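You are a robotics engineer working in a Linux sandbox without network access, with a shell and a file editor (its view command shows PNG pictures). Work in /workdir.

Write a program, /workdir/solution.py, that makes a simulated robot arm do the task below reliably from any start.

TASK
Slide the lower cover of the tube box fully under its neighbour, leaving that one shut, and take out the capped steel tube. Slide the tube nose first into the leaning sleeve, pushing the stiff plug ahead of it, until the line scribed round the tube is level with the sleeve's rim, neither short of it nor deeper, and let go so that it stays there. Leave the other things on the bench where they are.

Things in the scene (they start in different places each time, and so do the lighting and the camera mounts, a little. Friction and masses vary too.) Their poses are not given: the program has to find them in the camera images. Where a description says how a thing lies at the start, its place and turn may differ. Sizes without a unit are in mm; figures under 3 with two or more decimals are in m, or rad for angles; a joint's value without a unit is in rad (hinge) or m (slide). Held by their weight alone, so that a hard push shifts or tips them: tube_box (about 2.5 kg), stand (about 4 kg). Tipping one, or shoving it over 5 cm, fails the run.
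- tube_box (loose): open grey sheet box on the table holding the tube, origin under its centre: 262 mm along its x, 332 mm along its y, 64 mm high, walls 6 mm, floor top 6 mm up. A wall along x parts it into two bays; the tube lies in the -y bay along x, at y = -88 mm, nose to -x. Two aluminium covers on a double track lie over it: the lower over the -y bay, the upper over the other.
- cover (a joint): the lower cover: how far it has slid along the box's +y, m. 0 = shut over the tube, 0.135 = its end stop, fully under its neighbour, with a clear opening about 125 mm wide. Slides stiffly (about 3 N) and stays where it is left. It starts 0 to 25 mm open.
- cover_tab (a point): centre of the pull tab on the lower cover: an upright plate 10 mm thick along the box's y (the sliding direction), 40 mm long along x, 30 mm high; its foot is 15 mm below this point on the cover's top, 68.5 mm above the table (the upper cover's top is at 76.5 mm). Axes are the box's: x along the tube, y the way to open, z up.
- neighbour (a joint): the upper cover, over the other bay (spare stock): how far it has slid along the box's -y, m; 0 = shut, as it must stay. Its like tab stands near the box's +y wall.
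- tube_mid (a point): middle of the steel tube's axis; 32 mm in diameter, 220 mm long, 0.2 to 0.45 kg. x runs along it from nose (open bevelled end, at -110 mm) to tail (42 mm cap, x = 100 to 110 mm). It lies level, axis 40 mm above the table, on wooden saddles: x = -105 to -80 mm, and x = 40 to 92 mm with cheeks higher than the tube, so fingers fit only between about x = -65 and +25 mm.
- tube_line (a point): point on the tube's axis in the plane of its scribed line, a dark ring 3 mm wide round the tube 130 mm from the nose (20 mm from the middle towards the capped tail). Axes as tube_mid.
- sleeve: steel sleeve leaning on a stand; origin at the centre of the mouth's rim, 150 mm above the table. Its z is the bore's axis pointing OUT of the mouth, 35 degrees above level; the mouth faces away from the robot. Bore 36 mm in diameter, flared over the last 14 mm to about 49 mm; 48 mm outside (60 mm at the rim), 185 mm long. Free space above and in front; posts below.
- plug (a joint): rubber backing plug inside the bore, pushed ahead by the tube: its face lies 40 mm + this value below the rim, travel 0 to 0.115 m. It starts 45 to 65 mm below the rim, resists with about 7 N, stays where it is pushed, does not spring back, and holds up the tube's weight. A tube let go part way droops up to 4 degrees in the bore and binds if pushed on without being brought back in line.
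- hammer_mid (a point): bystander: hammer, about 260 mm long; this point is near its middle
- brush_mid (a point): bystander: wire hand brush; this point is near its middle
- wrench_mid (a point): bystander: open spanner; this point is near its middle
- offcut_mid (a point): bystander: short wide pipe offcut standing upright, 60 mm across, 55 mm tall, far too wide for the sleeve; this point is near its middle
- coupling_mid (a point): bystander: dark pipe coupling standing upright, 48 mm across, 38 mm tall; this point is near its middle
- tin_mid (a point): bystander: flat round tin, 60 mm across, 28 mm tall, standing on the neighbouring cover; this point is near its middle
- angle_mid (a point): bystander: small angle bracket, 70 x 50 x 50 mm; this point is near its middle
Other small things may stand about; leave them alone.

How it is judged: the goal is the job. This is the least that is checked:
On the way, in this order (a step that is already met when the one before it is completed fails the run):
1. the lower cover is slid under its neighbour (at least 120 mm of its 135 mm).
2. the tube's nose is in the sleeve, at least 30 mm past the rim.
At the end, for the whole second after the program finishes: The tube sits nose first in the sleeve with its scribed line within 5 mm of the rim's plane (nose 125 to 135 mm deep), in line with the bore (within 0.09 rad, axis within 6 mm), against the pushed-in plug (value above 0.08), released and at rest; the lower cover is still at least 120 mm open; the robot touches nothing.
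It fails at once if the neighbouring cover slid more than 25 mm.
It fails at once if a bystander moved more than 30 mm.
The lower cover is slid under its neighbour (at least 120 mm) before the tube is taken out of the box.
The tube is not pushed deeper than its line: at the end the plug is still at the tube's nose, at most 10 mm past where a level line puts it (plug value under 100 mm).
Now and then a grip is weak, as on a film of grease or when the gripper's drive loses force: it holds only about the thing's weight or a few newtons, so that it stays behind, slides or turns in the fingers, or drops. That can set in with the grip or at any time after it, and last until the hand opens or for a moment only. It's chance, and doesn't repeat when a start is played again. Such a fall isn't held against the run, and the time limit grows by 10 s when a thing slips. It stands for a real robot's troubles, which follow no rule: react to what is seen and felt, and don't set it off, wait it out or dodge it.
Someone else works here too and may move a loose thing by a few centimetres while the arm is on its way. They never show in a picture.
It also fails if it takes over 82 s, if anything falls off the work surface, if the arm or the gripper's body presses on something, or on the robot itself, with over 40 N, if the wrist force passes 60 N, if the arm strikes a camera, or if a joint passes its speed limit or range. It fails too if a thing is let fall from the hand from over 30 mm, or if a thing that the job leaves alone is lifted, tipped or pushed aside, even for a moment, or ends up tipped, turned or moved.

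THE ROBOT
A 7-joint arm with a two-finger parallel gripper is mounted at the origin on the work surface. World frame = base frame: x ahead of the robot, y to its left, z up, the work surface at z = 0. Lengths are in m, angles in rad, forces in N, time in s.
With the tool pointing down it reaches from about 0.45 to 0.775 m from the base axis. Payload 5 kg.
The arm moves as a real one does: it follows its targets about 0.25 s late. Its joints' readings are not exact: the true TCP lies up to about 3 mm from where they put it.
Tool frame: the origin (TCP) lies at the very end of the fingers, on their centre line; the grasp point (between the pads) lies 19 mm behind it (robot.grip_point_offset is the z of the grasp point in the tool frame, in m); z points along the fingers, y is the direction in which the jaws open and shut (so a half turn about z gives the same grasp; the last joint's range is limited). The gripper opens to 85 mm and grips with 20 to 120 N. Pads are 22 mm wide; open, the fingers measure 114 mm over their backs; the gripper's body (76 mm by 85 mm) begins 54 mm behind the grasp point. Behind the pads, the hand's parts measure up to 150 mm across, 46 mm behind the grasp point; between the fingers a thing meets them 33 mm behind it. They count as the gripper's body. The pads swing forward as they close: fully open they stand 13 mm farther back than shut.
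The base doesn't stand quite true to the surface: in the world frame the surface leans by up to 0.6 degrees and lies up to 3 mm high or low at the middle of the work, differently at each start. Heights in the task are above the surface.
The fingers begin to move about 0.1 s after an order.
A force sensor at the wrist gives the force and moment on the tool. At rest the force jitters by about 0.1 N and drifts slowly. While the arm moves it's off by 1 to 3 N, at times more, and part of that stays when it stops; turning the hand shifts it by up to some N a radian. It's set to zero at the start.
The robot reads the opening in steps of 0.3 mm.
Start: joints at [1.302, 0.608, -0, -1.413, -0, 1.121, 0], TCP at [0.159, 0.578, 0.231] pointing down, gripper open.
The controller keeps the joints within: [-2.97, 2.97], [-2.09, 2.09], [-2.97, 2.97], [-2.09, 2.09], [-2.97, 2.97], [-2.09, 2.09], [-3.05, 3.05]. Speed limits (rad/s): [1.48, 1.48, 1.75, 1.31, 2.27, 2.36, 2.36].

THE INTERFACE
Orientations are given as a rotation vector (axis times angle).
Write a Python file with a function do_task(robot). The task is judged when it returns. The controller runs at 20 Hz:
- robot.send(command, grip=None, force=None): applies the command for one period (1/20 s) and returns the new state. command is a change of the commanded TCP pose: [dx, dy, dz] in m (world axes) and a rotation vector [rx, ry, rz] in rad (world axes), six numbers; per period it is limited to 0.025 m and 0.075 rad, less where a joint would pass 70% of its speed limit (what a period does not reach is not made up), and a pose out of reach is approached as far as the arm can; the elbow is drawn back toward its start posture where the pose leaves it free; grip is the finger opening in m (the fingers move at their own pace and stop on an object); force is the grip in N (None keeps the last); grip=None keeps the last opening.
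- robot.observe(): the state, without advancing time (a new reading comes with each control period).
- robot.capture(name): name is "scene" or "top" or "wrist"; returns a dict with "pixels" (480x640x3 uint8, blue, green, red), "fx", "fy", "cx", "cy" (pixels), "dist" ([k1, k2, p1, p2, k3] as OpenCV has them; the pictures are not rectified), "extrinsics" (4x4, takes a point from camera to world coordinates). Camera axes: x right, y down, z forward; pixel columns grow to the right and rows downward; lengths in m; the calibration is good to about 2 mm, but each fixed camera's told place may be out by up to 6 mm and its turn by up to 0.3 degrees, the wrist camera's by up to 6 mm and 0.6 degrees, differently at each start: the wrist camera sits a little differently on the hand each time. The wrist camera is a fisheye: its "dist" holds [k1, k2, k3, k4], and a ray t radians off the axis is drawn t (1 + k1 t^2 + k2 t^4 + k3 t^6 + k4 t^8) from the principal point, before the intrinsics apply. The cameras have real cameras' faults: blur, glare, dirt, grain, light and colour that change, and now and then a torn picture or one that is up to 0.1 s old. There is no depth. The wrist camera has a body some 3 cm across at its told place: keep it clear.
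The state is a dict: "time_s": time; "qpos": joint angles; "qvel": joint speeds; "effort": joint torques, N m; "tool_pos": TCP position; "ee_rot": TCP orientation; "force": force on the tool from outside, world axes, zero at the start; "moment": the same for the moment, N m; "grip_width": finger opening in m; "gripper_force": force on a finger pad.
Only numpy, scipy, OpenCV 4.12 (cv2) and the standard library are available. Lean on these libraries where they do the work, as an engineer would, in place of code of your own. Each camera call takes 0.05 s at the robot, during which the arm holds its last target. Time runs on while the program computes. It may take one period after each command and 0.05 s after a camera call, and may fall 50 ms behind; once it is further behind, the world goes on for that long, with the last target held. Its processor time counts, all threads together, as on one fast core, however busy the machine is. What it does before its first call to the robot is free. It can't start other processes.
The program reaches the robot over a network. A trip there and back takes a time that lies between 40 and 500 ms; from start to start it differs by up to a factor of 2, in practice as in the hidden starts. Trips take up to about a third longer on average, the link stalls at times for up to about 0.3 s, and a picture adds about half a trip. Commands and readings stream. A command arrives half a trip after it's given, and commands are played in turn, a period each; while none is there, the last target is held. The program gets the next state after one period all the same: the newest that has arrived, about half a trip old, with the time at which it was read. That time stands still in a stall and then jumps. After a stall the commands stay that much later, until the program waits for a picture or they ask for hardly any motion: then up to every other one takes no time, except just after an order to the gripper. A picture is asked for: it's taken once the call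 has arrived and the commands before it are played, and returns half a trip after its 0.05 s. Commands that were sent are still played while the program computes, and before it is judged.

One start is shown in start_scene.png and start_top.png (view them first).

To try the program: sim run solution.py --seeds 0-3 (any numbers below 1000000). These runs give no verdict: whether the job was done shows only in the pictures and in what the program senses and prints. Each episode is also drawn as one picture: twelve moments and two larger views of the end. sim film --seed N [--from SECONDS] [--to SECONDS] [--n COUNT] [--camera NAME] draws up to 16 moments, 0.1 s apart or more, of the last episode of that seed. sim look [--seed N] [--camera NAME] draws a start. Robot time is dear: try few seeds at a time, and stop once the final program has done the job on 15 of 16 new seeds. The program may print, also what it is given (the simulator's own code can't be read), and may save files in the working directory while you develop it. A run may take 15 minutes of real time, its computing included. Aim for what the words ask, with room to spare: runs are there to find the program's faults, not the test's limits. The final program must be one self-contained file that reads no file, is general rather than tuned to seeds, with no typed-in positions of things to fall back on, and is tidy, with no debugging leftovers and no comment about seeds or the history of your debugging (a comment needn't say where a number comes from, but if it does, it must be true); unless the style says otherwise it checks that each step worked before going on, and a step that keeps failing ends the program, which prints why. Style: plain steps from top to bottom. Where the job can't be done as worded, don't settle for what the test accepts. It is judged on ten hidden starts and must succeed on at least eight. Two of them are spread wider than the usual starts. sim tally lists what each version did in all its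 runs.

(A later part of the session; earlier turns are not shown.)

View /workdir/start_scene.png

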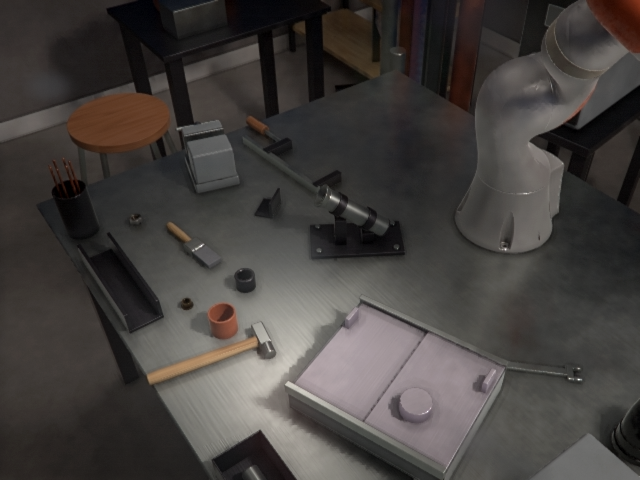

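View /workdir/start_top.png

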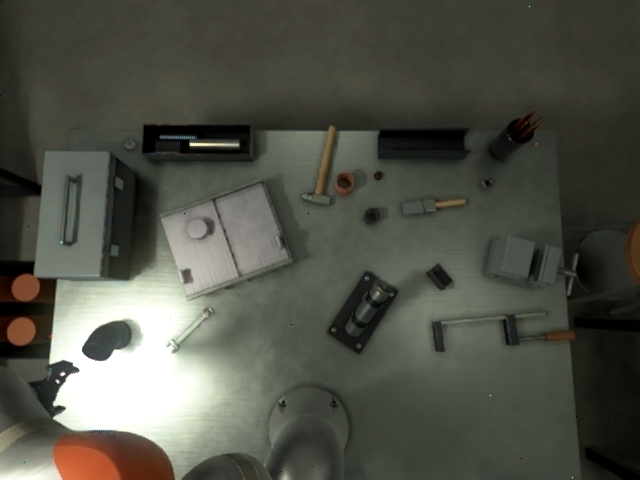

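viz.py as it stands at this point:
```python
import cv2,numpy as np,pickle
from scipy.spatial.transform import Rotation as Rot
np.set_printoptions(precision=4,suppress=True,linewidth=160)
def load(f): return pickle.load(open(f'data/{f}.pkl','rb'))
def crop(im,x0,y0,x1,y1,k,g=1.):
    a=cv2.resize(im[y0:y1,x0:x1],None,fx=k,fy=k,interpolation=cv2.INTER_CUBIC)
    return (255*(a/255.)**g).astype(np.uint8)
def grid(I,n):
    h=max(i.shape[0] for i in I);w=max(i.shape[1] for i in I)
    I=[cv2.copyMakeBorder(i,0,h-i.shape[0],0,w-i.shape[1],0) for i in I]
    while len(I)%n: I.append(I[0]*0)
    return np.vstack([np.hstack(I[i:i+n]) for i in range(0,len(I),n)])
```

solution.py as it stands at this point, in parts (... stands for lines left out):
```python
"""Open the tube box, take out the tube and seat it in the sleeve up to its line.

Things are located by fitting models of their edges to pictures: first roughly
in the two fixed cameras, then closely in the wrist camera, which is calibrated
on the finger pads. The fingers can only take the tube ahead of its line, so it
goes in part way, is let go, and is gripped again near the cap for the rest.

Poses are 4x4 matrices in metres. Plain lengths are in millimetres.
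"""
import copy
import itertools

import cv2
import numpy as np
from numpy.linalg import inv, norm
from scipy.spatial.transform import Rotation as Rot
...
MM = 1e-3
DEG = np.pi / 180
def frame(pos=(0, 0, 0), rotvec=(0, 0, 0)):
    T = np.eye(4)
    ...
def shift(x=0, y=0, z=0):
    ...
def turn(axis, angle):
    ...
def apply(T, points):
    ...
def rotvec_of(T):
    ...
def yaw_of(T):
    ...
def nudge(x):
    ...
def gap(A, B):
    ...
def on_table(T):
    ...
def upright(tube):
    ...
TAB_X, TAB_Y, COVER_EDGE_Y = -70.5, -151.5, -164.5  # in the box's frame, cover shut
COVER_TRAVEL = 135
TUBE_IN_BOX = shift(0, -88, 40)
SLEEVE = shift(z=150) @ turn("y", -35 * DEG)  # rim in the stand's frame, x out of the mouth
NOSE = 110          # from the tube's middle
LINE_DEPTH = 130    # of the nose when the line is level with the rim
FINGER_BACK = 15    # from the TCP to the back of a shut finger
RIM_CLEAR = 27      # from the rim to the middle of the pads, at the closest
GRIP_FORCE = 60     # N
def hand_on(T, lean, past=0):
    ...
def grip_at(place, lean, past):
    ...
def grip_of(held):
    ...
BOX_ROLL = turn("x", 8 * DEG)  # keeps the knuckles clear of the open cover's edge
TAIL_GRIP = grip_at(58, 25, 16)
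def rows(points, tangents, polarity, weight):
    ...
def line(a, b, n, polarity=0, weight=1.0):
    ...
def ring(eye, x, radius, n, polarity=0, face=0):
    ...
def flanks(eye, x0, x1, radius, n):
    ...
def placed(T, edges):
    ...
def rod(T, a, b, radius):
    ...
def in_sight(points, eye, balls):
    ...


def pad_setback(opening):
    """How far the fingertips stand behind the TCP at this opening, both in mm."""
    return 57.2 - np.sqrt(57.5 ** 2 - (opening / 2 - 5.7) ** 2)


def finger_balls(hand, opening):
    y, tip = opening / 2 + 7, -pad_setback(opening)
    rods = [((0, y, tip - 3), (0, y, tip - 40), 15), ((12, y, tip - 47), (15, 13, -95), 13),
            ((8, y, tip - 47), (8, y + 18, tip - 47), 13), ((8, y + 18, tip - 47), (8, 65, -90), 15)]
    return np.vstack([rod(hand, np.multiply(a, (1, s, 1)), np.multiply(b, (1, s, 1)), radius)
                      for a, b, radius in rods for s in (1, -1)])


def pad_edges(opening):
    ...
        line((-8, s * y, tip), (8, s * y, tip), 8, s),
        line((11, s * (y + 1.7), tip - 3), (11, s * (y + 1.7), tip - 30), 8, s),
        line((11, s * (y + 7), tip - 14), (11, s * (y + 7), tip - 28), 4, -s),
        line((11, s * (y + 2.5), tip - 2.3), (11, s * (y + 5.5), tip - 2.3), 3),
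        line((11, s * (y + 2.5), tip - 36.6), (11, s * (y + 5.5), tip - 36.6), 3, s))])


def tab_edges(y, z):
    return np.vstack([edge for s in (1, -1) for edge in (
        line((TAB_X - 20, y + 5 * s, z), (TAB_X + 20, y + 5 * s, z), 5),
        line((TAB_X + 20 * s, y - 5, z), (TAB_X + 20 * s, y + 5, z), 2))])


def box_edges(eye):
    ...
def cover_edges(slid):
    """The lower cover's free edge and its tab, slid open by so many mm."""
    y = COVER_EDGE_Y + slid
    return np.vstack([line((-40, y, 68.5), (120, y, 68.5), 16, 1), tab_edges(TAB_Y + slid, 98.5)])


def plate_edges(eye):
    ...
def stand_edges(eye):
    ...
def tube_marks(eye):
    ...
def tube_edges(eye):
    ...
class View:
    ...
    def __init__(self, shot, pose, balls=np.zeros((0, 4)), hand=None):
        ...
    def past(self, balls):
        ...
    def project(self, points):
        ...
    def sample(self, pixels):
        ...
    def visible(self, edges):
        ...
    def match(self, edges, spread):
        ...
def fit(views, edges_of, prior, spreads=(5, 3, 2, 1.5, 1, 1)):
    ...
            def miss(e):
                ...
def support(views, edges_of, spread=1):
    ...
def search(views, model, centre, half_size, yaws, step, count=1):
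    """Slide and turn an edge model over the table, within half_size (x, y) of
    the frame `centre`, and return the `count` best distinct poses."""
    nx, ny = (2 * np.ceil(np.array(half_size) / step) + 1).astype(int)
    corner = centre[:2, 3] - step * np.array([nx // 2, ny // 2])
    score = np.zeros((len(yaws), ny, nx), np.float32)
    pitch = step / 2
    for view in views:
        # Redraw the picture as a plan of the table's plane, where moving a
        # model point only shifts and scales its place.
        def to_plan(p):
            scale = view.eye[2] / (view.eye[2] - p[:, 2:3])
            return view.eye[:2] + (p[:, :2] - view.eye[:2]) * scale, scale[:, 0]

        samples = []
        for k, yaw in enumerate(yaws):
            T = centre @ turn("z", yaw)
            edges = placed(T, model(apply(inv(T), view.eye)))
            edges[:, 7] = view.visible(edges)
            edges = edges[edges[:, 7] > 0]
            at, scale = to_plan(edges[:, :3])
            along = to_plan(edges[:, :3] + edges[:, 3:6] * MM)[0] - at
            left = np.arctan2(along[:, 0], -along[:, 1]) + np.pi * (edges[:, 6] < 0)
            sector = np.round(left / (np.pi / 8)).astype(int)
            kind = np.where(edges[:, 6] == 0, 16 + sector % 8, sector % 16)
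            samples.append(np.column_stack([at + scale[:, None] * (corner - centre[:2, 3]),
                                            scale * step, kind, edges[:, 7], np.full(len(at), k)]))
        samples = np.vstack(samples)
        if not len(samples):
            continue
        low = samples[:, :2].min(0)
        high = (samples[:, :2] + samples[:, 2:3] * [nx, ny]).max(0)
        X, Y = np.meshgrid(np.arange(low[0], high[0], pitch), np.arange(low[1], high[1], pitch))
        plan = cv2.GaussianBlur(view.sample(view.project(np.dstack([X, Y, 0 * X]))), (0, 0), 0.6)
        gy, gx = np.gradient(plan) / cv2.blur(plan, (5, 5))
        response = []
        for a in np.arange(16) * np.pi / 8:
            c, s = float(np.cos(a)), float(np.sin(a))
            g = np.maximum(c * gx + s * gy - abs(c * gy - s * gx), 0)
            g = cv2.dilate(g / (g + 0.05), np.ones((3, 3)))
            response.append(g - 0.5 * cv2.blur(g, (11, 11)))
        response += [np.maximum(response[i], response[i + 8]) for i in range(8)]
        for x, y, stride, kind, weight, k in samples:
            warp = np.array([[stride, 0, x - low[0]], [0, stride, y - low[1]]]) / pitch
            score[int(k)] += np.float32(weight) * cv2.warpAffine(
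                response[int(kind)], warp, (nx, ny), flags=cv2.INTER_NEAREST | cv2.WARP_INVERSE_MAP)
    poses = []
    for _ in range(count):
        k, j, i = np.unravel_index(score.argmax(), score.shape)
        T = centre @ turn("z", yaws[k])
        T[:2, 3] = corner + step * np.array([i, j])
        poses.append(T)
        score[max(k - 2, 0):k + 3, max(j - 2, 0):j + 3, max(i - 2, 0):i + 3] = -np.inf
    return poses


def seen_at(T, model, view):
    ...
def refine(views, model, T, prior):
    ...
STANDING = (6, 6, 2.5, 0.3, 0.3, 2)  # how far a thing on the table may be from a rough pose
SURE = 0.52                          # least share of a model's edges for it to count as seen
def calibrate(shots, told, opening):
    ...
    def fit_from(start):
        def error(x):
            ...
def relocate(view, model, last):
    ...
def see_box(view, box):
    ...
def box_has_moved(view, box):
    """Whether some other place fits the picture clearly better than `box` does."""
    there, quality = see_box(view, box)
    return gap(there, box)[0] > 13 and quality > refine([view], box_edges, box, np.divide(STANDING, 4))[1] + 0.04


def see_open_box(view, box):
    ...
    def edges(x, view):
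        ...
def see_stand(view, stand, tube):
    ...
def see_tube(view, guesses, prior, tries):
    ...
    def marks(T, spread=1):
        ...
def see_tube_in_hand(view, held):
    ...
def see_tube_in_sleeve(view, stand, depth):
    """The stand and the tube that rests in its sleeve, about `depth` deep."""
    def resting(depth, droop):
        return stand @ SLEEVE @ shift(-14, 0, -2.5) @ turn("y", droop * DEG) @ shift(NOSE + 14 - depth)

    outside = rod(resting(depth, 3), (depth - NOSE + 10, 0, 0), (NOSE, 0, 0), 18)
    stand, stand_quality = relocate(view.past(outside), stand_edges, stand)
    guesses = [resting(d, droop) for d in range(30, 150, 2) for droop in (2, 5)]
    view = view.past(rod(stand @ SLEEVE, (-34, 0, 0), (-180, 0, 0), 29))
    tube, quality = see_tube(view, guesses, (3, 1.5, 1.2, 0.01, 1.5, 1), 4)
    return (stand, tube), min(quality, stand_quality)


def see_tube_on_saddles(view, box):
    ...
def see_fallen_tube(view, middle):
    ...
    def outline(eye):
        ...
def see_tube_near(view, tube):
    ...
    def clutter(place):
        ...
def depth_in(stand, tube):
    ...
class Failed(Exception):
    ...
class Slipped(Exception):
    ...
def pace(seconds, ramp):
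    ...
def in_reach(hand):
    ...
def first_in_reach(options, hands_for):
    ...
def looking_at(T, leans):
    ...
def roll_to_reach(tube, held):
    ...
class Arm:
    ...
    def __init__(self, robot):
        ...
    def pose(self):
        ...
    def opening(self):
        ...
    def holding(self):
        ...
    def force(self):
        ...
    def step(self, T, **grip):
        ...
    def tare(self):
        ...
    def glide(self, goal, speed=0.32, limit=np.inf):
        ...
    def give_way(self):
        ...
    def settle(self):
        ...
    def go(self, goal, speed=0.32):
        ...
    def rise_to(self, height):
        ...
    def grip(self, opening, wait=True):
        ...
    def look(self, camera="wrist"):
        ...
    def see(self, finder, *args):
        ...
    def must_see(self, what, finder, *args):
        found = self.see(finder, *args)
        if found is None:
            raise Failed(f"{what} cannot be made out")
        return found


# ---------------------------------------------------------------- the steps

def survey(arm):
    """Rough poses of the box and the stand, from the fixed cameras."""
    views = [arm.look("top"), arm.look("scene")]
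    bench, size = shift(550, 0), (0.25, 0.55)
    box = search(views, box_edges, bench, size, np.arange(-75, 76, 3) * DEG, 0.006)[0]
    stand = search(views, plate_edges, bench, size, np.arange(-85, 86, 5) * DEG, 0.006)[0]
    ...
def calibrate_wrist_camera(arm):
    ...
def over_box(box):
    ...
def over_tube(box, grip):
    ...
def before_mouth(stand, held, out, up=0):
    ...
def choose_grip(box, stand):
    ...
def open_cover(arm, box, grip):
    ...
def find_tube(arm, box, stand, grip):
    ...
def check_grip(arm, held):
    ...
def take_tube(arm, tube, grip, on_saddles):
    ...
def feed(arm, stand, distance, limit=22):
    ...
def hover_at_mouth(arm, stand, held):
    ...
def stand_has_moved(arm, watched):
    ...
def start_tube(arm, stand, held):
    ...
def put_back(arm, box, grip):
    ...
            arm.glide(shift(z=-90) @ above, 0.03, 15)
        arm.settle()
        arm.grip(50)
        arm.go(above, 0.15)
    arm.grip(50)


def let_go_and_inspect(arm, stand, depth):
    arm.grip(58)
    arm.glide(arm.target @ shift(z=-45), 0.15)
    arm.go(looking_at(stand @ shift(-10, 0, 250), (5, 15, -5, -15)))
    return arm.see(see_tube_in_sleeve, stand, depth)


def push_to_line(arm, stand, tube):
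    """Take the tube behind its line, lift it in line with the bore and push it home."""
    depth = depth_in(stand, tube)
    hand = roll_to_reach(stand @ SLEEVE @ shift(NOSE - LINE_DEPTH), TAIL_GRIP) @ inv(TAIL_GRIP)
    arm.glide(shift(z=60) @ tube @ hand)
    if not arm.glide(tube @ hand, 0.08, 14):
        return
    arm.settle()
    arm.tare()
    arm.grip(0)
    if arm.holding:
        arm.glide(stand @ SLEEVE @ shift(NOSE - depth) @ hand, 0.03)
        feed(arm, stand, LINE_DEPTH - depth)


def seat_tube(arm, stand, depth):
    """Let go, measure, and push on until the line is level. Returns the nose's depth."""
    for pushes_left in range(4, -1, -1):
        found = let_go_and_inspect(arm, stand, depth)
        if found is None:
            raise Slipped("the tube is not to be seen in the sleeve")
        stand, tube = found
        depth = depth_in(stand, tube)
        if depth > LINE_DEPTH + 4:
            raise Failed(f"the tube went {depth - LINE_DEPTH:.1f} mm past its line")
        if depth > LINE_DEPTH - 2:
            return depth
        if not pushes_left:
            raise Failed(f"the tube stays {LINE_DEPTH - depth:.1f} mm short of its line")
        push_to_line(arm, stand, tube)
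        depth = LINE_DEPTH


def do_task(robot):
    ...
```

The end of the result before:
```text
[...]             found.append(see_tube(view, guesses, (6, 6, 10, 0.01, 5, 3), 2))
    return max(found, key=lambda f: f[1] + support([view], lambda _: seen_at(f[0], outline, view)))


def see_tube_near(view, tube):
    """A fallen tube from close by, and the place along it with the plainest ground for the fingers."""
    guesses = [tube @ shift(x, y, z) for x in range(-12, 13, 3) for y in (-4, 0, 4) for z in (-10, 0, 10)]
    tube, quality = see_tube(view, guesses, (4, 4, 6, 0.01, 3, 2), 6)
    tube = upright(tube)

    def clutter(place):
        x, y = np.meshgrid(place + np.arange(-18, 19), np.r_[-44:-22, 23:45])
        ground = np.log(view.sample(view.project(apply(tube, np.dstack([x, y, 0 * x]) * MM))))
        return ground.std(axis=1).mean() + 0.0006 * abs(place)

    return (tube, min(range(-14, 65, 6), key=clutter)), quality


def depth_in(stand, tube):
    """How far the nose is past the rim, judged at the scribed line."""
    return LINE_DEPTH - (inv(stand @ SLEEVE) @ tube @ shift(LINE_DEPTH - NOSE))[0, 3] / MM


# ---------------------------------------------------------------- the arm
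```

```bash
cd /workdir; python3 - <<'E'
exec(open('ed.py').read())
rep("\n\n\n\ndef nudge","\n\n\ndef nudge")
rep("Poses are 4x4 matrices in metres. Plain lengths are in millimetres.","Poses are 4x4 matrices in metres and speeds are in m/s. Other lengths are in\nmillimetres unless said otherwise.")
rep('''the frame `centre`, and return the `count` best distinct poses."""''','''the frame `centre`, and return the `count` best distinct poses. In metres."""''')
rep("for droop in (2, 5)]","for droop in (2, 5, 8)]")
rep('''def push_to_line(arm, stand, tube):
    """Take the tube behind its line, lift it in line with the bore and push it home."""''','''def push_on(arm, stand, tube, goal):
    """Take the tube behind its line, lift it in line with the bore and push it to depth `goal`."""''')
rep("feed(arm, stand, LINE_DEPTH - depth)","feed(arm, stand, goal - depth)")
rep('''        push_to_line(arm, stand, tube)
        depth = LINE_DEPTH''','''        # A tube that is barely in droops too much to be measured well: stop short and look again.
        depth = LINE_DEPTH if depth > 70 else LINE_DEPTH - 20
        push_on(arm, stand, tube, depth)''')
rep("def tab_edges(y, z):\n    return","def tab_edges(y):\n    z = 98.5\n    return")
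rep("tab_edges(TAB_Y + slid, 98.5)","tab_edges(TAB_Y + slid)")
rep('''    return gap(there, box)[0] > 13 and quality > refine([view], box_edges, box, np.divide(STANDING, 4))[1] + 0.04''','''    _, quality_in_place = refine([view], box_edges, box, np.divide(STANDING, 4))
    return gap(there, box)[0] > 13 and quality > quality_in_place + 0.04''')
rep('''# ---------------------------------------------------------------- the steps
''','''# ---------------------------------------------------------------- the steps
''')
rep("def seat_tube(",'''def seat_tube(''')
rep('''def let_go_and_inspect(arm, stand, depth):
''','''def let_go_and_inspect(arm, stand, depth):
    """Open, back away and look: (stand, tube), or None if no tube is seen in the sleeve."""
''')
rep('''def finger_balls(hand, opening):
''','''def finger_balls(hand, opening):
    """The fingers and their links, as things in the wrist camera's way."""
''')
save()
E
python3 -c "import solution"; awk 'length>112' solution.py; wc -l solution.py; sim run solution.py --seeds 100-107
```

```text
                      flanks(eye, -18, -38, 24, 3), flanks(eye, -68, -122, 24, 6), flanks(eye, -155, -180, 24, 3)])
982 solution.py
seed 100: ran (46.48 s, 4.88 s of it while the program computed)
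  peaks (forces smoothed over 0.04 s; joint_speed as a share of its limit): {'wrist_N': 10.58, 'joint_speed': 0.48}
  printed:
    Done: the nose is 129.9 mm deep.
seed 101: ran (45.07 s, 4.55 s of it while the program computed)
  peaks (forces smoothed over 0.04 s; joint_speed as a share of its limit): {'wrist_N': 10.73, 'joint_speed': 0.67}
  printed:
    Done: the nose is 129.9 mm deep.
seed 102: ran (55.58 s, 5.7 s of it while the program computed)
  peaks (forces smoothed over 0.04 s; joint_speed as a share of its limit): {'wrist_N': 11.41, 'joint_speed': 0.57}; upsets: ['stand was moved 26 mm at 26.7 s']
  printed:
    Done: the nose is 130.2 mm deep.
seed 103: ran (57.38 s, 6.12 s of it while the program computed)
  peaks (forces smoothed over 0.04 s; joint_speed as a share of its limit): {'wrist_N': 12.54, 'joint_speed': 0.54}; upsets: ['stand was moved 18 mm at 27.3 s']
  printed:
    Done: the nose is 130.1 mm deep.
seed 104: ran (45.32 s, 5.16 s of it while the program computed)
  peaks (forces smoothed over 0.04 s; joint_speed as a share of its limit): {'wrist_N': 11.28, 'joint_speed': 0.56}
  printed:
    Done: the nose is 130.5 mm deep.
seed 105: ran (47.43 s, 5.12 s of it while the program computed)
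  peaks (forces smoothed over 0.04 s; joint_speed as a share of its limit): {'wrist_N': 11.43, 'joint_speed': 0.58}; upsets: ['stand was moved 29 mm at 6.7 s']
  printed:
    Done: the nose is 129.7 mm deep.
seed 106: ran (46.61 s, 4.7 s of it while the program computed)
  peaks (forces smoothed over 0.04 s; joint_speed as a share of its limit): {'wrist_N': 9.79, 'joint_speed': 0.5}
  printed:
    Done: the nose is 130.1 mm deep.
seed 107: ran (45.63 s, 4.66 s of it while the program computed)
  peaks (forces smoothed over 0.04 s; joint_speed as a share of its limit): {'wrist_N': 10.05, 'joint_speed': 0.4}
  printed:
    Done: the nose is 130.3 mm deep.
seed 100 drawn, picture: /workdir/pics/film_45_100.png
seed 101 drawn, picture: /workdir/pics/film_45_101.png
seed 102 drawn, picture: /workdir/pics/film_45_102.png
seed 103 drawn, picture: /workdir/pics/film_45_103.png
seed 104 drawn, picture: /workdir/pics/film_45_104.png
seed 105 drawn, picture: /workdir/pics/film_45_105.png
seed 106 drawn, picture: /workdir/pics/film_45_106.png
seed 107 drawn, picture: /workdir/pics/film_45_107.png
8 run
```

```bash
cd /workdir; sim run solution.py --seeds 108-115; python3 - <<'E'
from viz import *
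import glob
F=[sorted(glob.glob(f'pics/film_*_{s}.png'))[-1] for s in range(100,116)]
o=[]
for f in F:
    im=cv2.imread(f);o.append(np.hstack([cv2.resize(im[450:675,900:1200],None,fx=1.05,fy=1.05),cv2.resize(im[760:940,250:365],None,fx=236/180,fy=236/180)[:236]])[:236])
cv2.imwrite('m.png',grid(o,4))
E
```

View /workdir/m.png

```text
seed 108: ran (54.88 s, 6.18 s of it while the program computed)
  peaks (forces smoothed over 0.04 s; joint_speed as a share of its limit): {'wrist_N': 13.67, 'joint_speed': 0.58}; upsets: ['stand was moved 27 mm at 26.3 s']
  printed:
    Done: the nose is 129.4 mm deep.
seed 109: ran (44.85 s, 4.93 s of it while the program computed)
  peaks (forces smoothed over 0.04 s; joint_speed as a share of its limit): {'wrist_N': 11.71, 'joint_speed': 0.47}
  printed:
    Done: the nose is 129.9 mm deep.
seed 110: ran (46.51 s, 5.39 s of it while the program computed)
  peaks (forces smoothed over 0.04 s; joint_speed as a share of its limit): {'wrist_N': 9.85, 'joint_speed': 0.57}
  printed:
    Done: the nose is 130.3 mm deep.
seed 111: ran (44.41 s, 4.42 s of it while the program computed)
  peaks (forces smoothed over 0.04 s; joint_speed as a share of its limit): {'wrist_N': 11.69, 'joint_speed': 0.59}
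  printed:
    Done: the nose is 130.6 mm deep.
seed 112: ran (46.68 s, 5.58 s of it while the program computed)
  peaks (forces smoothed over 0.04 s; joint_speed as a share of its limit): {'wrist_N': 11.74, 'joint_speed': 0.41}
  printed:
    Done: the nose is 130.2 mm deep.
seed 113: ran (44.53 s, 5.21 s of it while the program computed)
  peaks (forces smoothed over 0.04 s; joint_speed as a share of its limit): {'wrist_N': 11.1, 'joint_speed': 0.58}
  printed:
    Done: the nose is 129.6 mm deep.
seed 114: ran (55.4 s, 4.85 s of it while the program computed)
  peaks (forces smoothed over 0.04 s; joint_speed as a share of its limit): {'wrist_N': 18.56, 'joint_speed': 0.68}
  printed:
    Taking the tube again: the tube is not where the hand took it.
    Done: the nose is 130.3 mm deep.
seed 115: ran (47.2 s, 4.66 s of it while the program computed)
  peaks (forces smoothed over 0.04 s; joint_speed as a share of its limit): {'wrist_N': 11.6, 'joint_speed': 0.53}
  printed:
    Done: the nose is 130.0 mm deep.
seed 108 drawn, picture: /workdir/pics/film_53_108.png
seed 109 drawn, picture: /workdir/pics/film_53_109.png
seed 110 drawn, picture: /workdir/pics/film_53_110.png
seed 111 drawn, picture: /workdir/pics/film_53_111.png
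seed 112 drawn, picture: /workdir/pics/film_53_112.png
seed 113 drawn, picture: /workdir/pics/film_53_113.png
seed 114 drawn, picture: /workdir/pics/film_53_114.png
seed 115 drawn, picture: /workdir/pics/film_53_115.png
8 run
```

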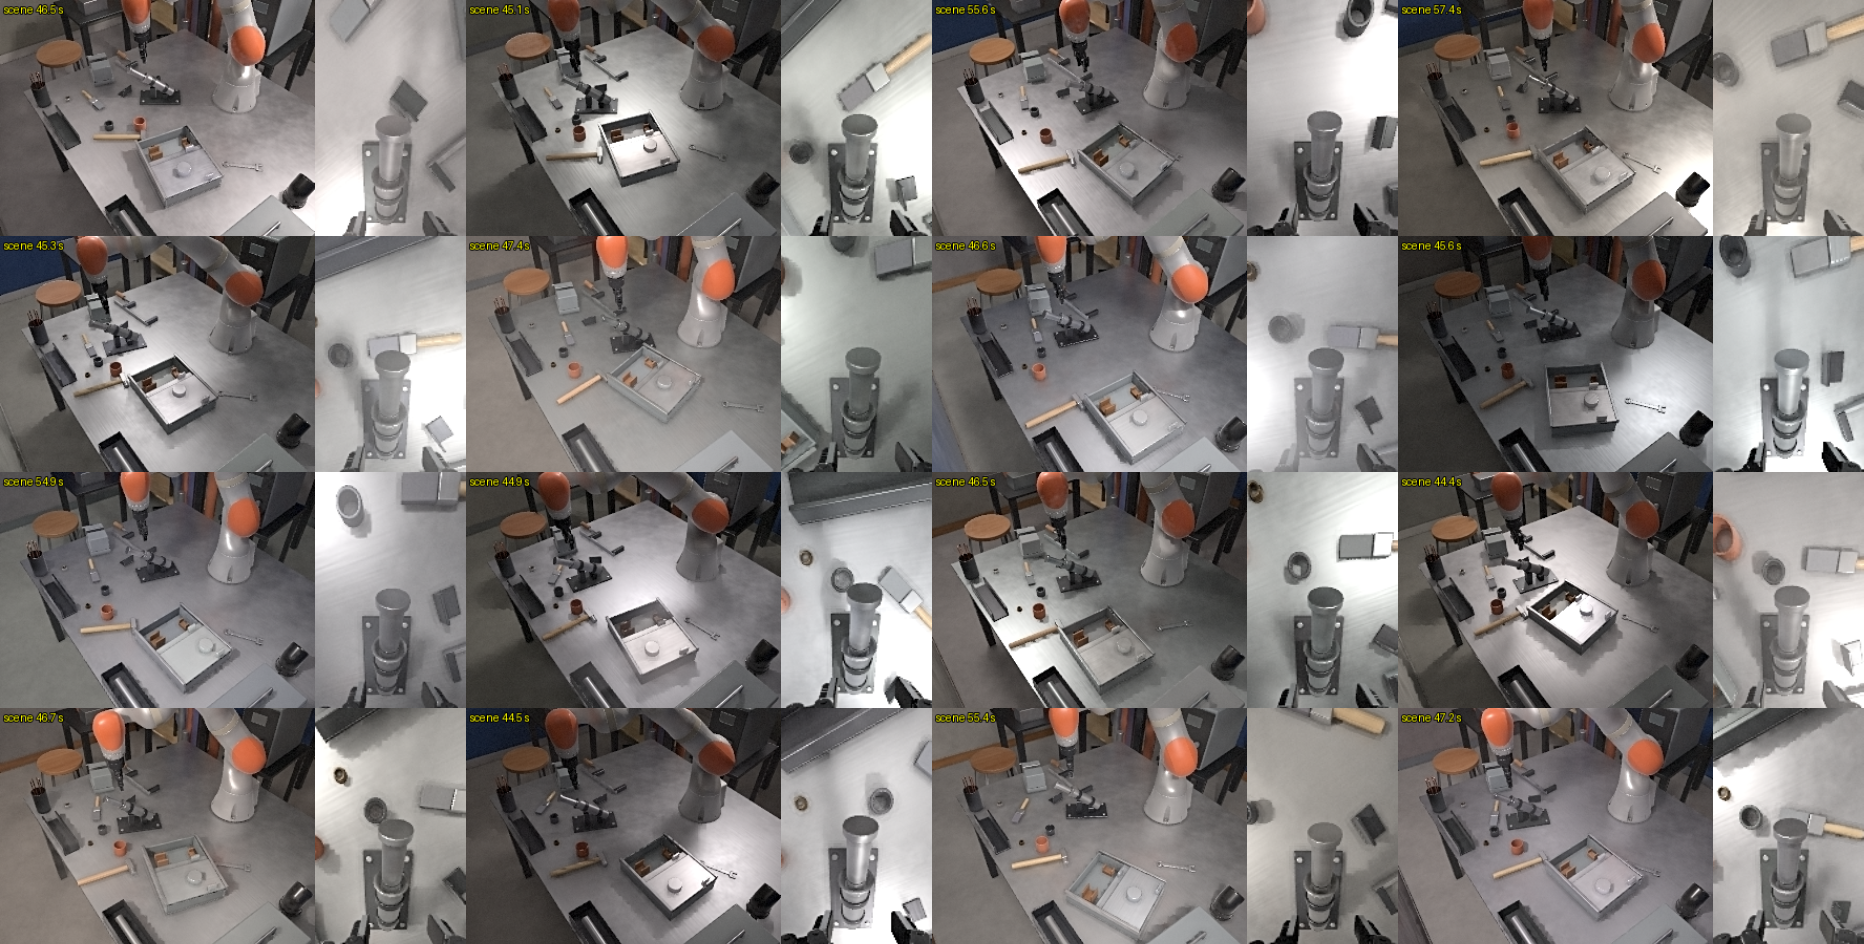

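```bash
cd /workdir; sim film --seed 114 --from 16.5 --to 29 --n 16 --camera wrist; sim film --seed 103 --from 26 --to 37 --n 16; sim tally | tail -25; grep -n -i -E "seed|debug|open\(" solution.py
python3 - <<'E'
from viz import *
import glob
cv2.imwrite('m1.png',cv2.imread(sorted(glob.glob('pics/part_*_114.png'))[-1]));cv2.imwrite('m2.png',cv2.imread(sorted(glob.glob('pics/part_*_103.png'))[-1]))
E
```

View /workdir/m1.png

View /workdir/m2.png

```text
picture: /workdir/pics/part_2_114.png
picture: /workdir/pics/part_3_103.png
versions 1-9: 16 runs
version 10, inj_10.py: 1 runs, on seeds 10; peak wrist force 63 N, highest fall 159 mm, largest shift of a thing to be left alone 1 mm
version 11, inj_11.py: 1 runs, on seeds 11; peak wrist force 61 N, highest fall 162 mm, largest shift of a thing to be left alone 27 mm
version 12, inj_12.py: 1 runs, on seeds 12; peak wrist force 14 N, highest fall 66 mm, largest shift of a thing to be left alone 4 mm
version 13, dev.py: 10 runs, on seeds 13-22; peak wrist force 12 N, highest fall 0 mm, largest shift of a thing to be left alone 1 mm
version 14, dev.py: 2 runs, on seeds 23-24; peak wrist force 10 N, highest fall 0 mm, largest shift of a thing to be left alone 1 mm
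version 15, inj_11.py: 1 runs, on seeds 11; peak wrist force 8 N, highest fall 117 mm, largest shift of a thing to be left alone 18 mm
version 16, inj_10.py: 1 runs, on seeds 10; peak wrist force 61 N, highest fall 150 mm, largest shift of a thing to be left alone 1 mm
version 17, inj_10.py: 1 runs, on seeds 10; peak wrist force 35 N, highest fall 165 mm, largest shift of a thing to be left alone 1 mm
version 18, inj_23.py: 1 runs, on seeds 23; peak wrist force 10 N, highest fall 160 mm, largest shift of a thing to be left alone 1 mm
version 19, dev.py: 1 runs, on seeds 25; peak wrist force 11 N, highest fall 6 mm, largest shift of a thing to be left alone 1 mm
version 20, inj_26.py: 1 runs, on seeds 26; peak wrist force 16 N, highest fall 4 mm, largest shift of a thing to be left alone 0 mm
version 21, solution.py as it stands: 16 runs, on seeds 100-115; peak wrist force 19 N, highest fall 0 mm, largest shift of a thing to be left alone 2 mm
```

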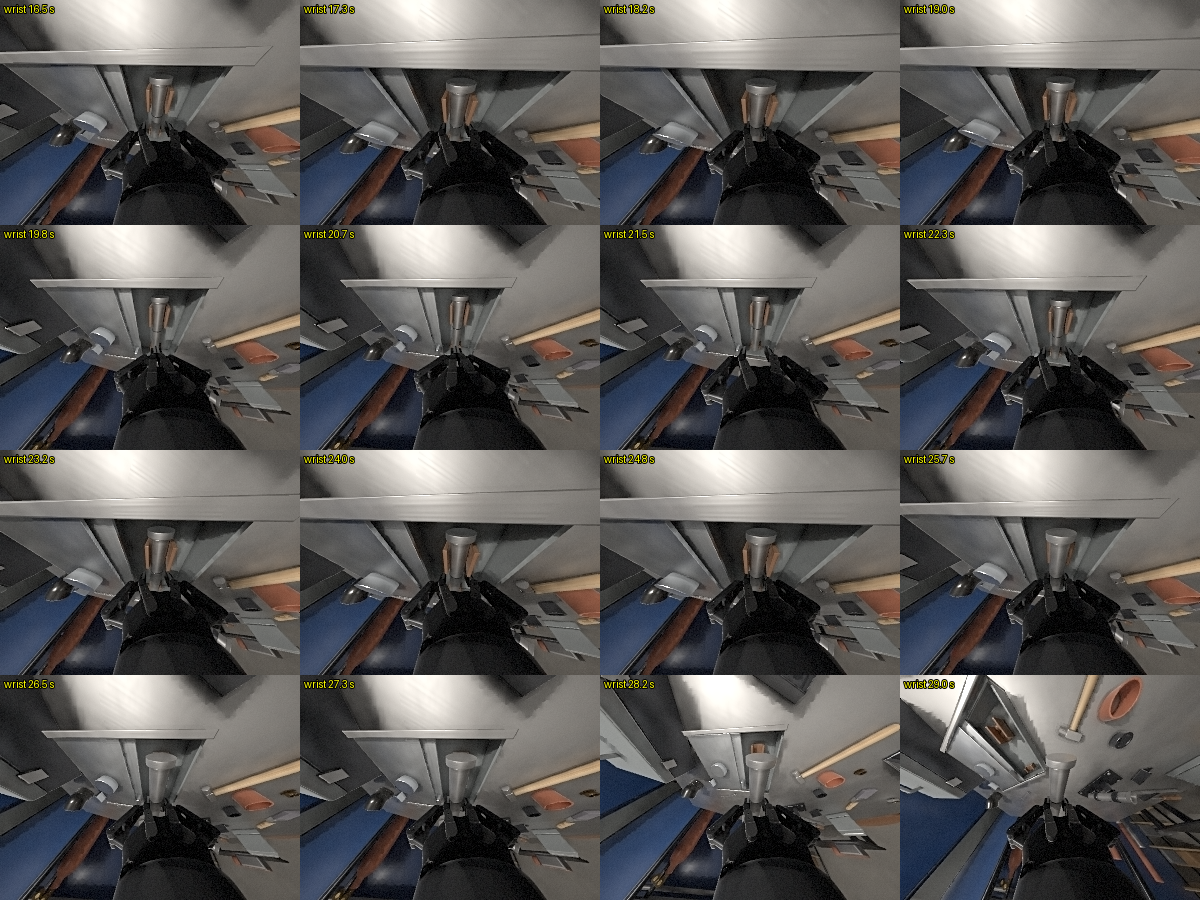

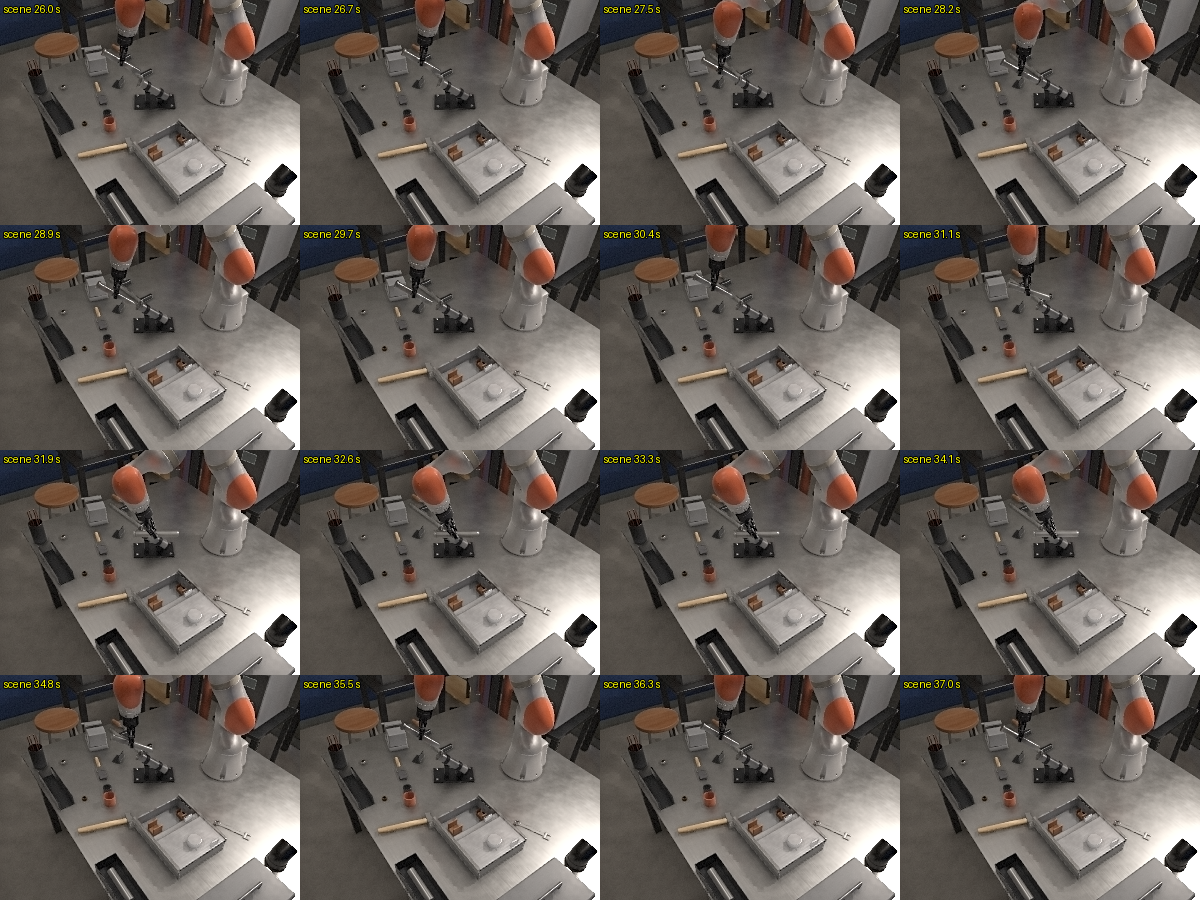

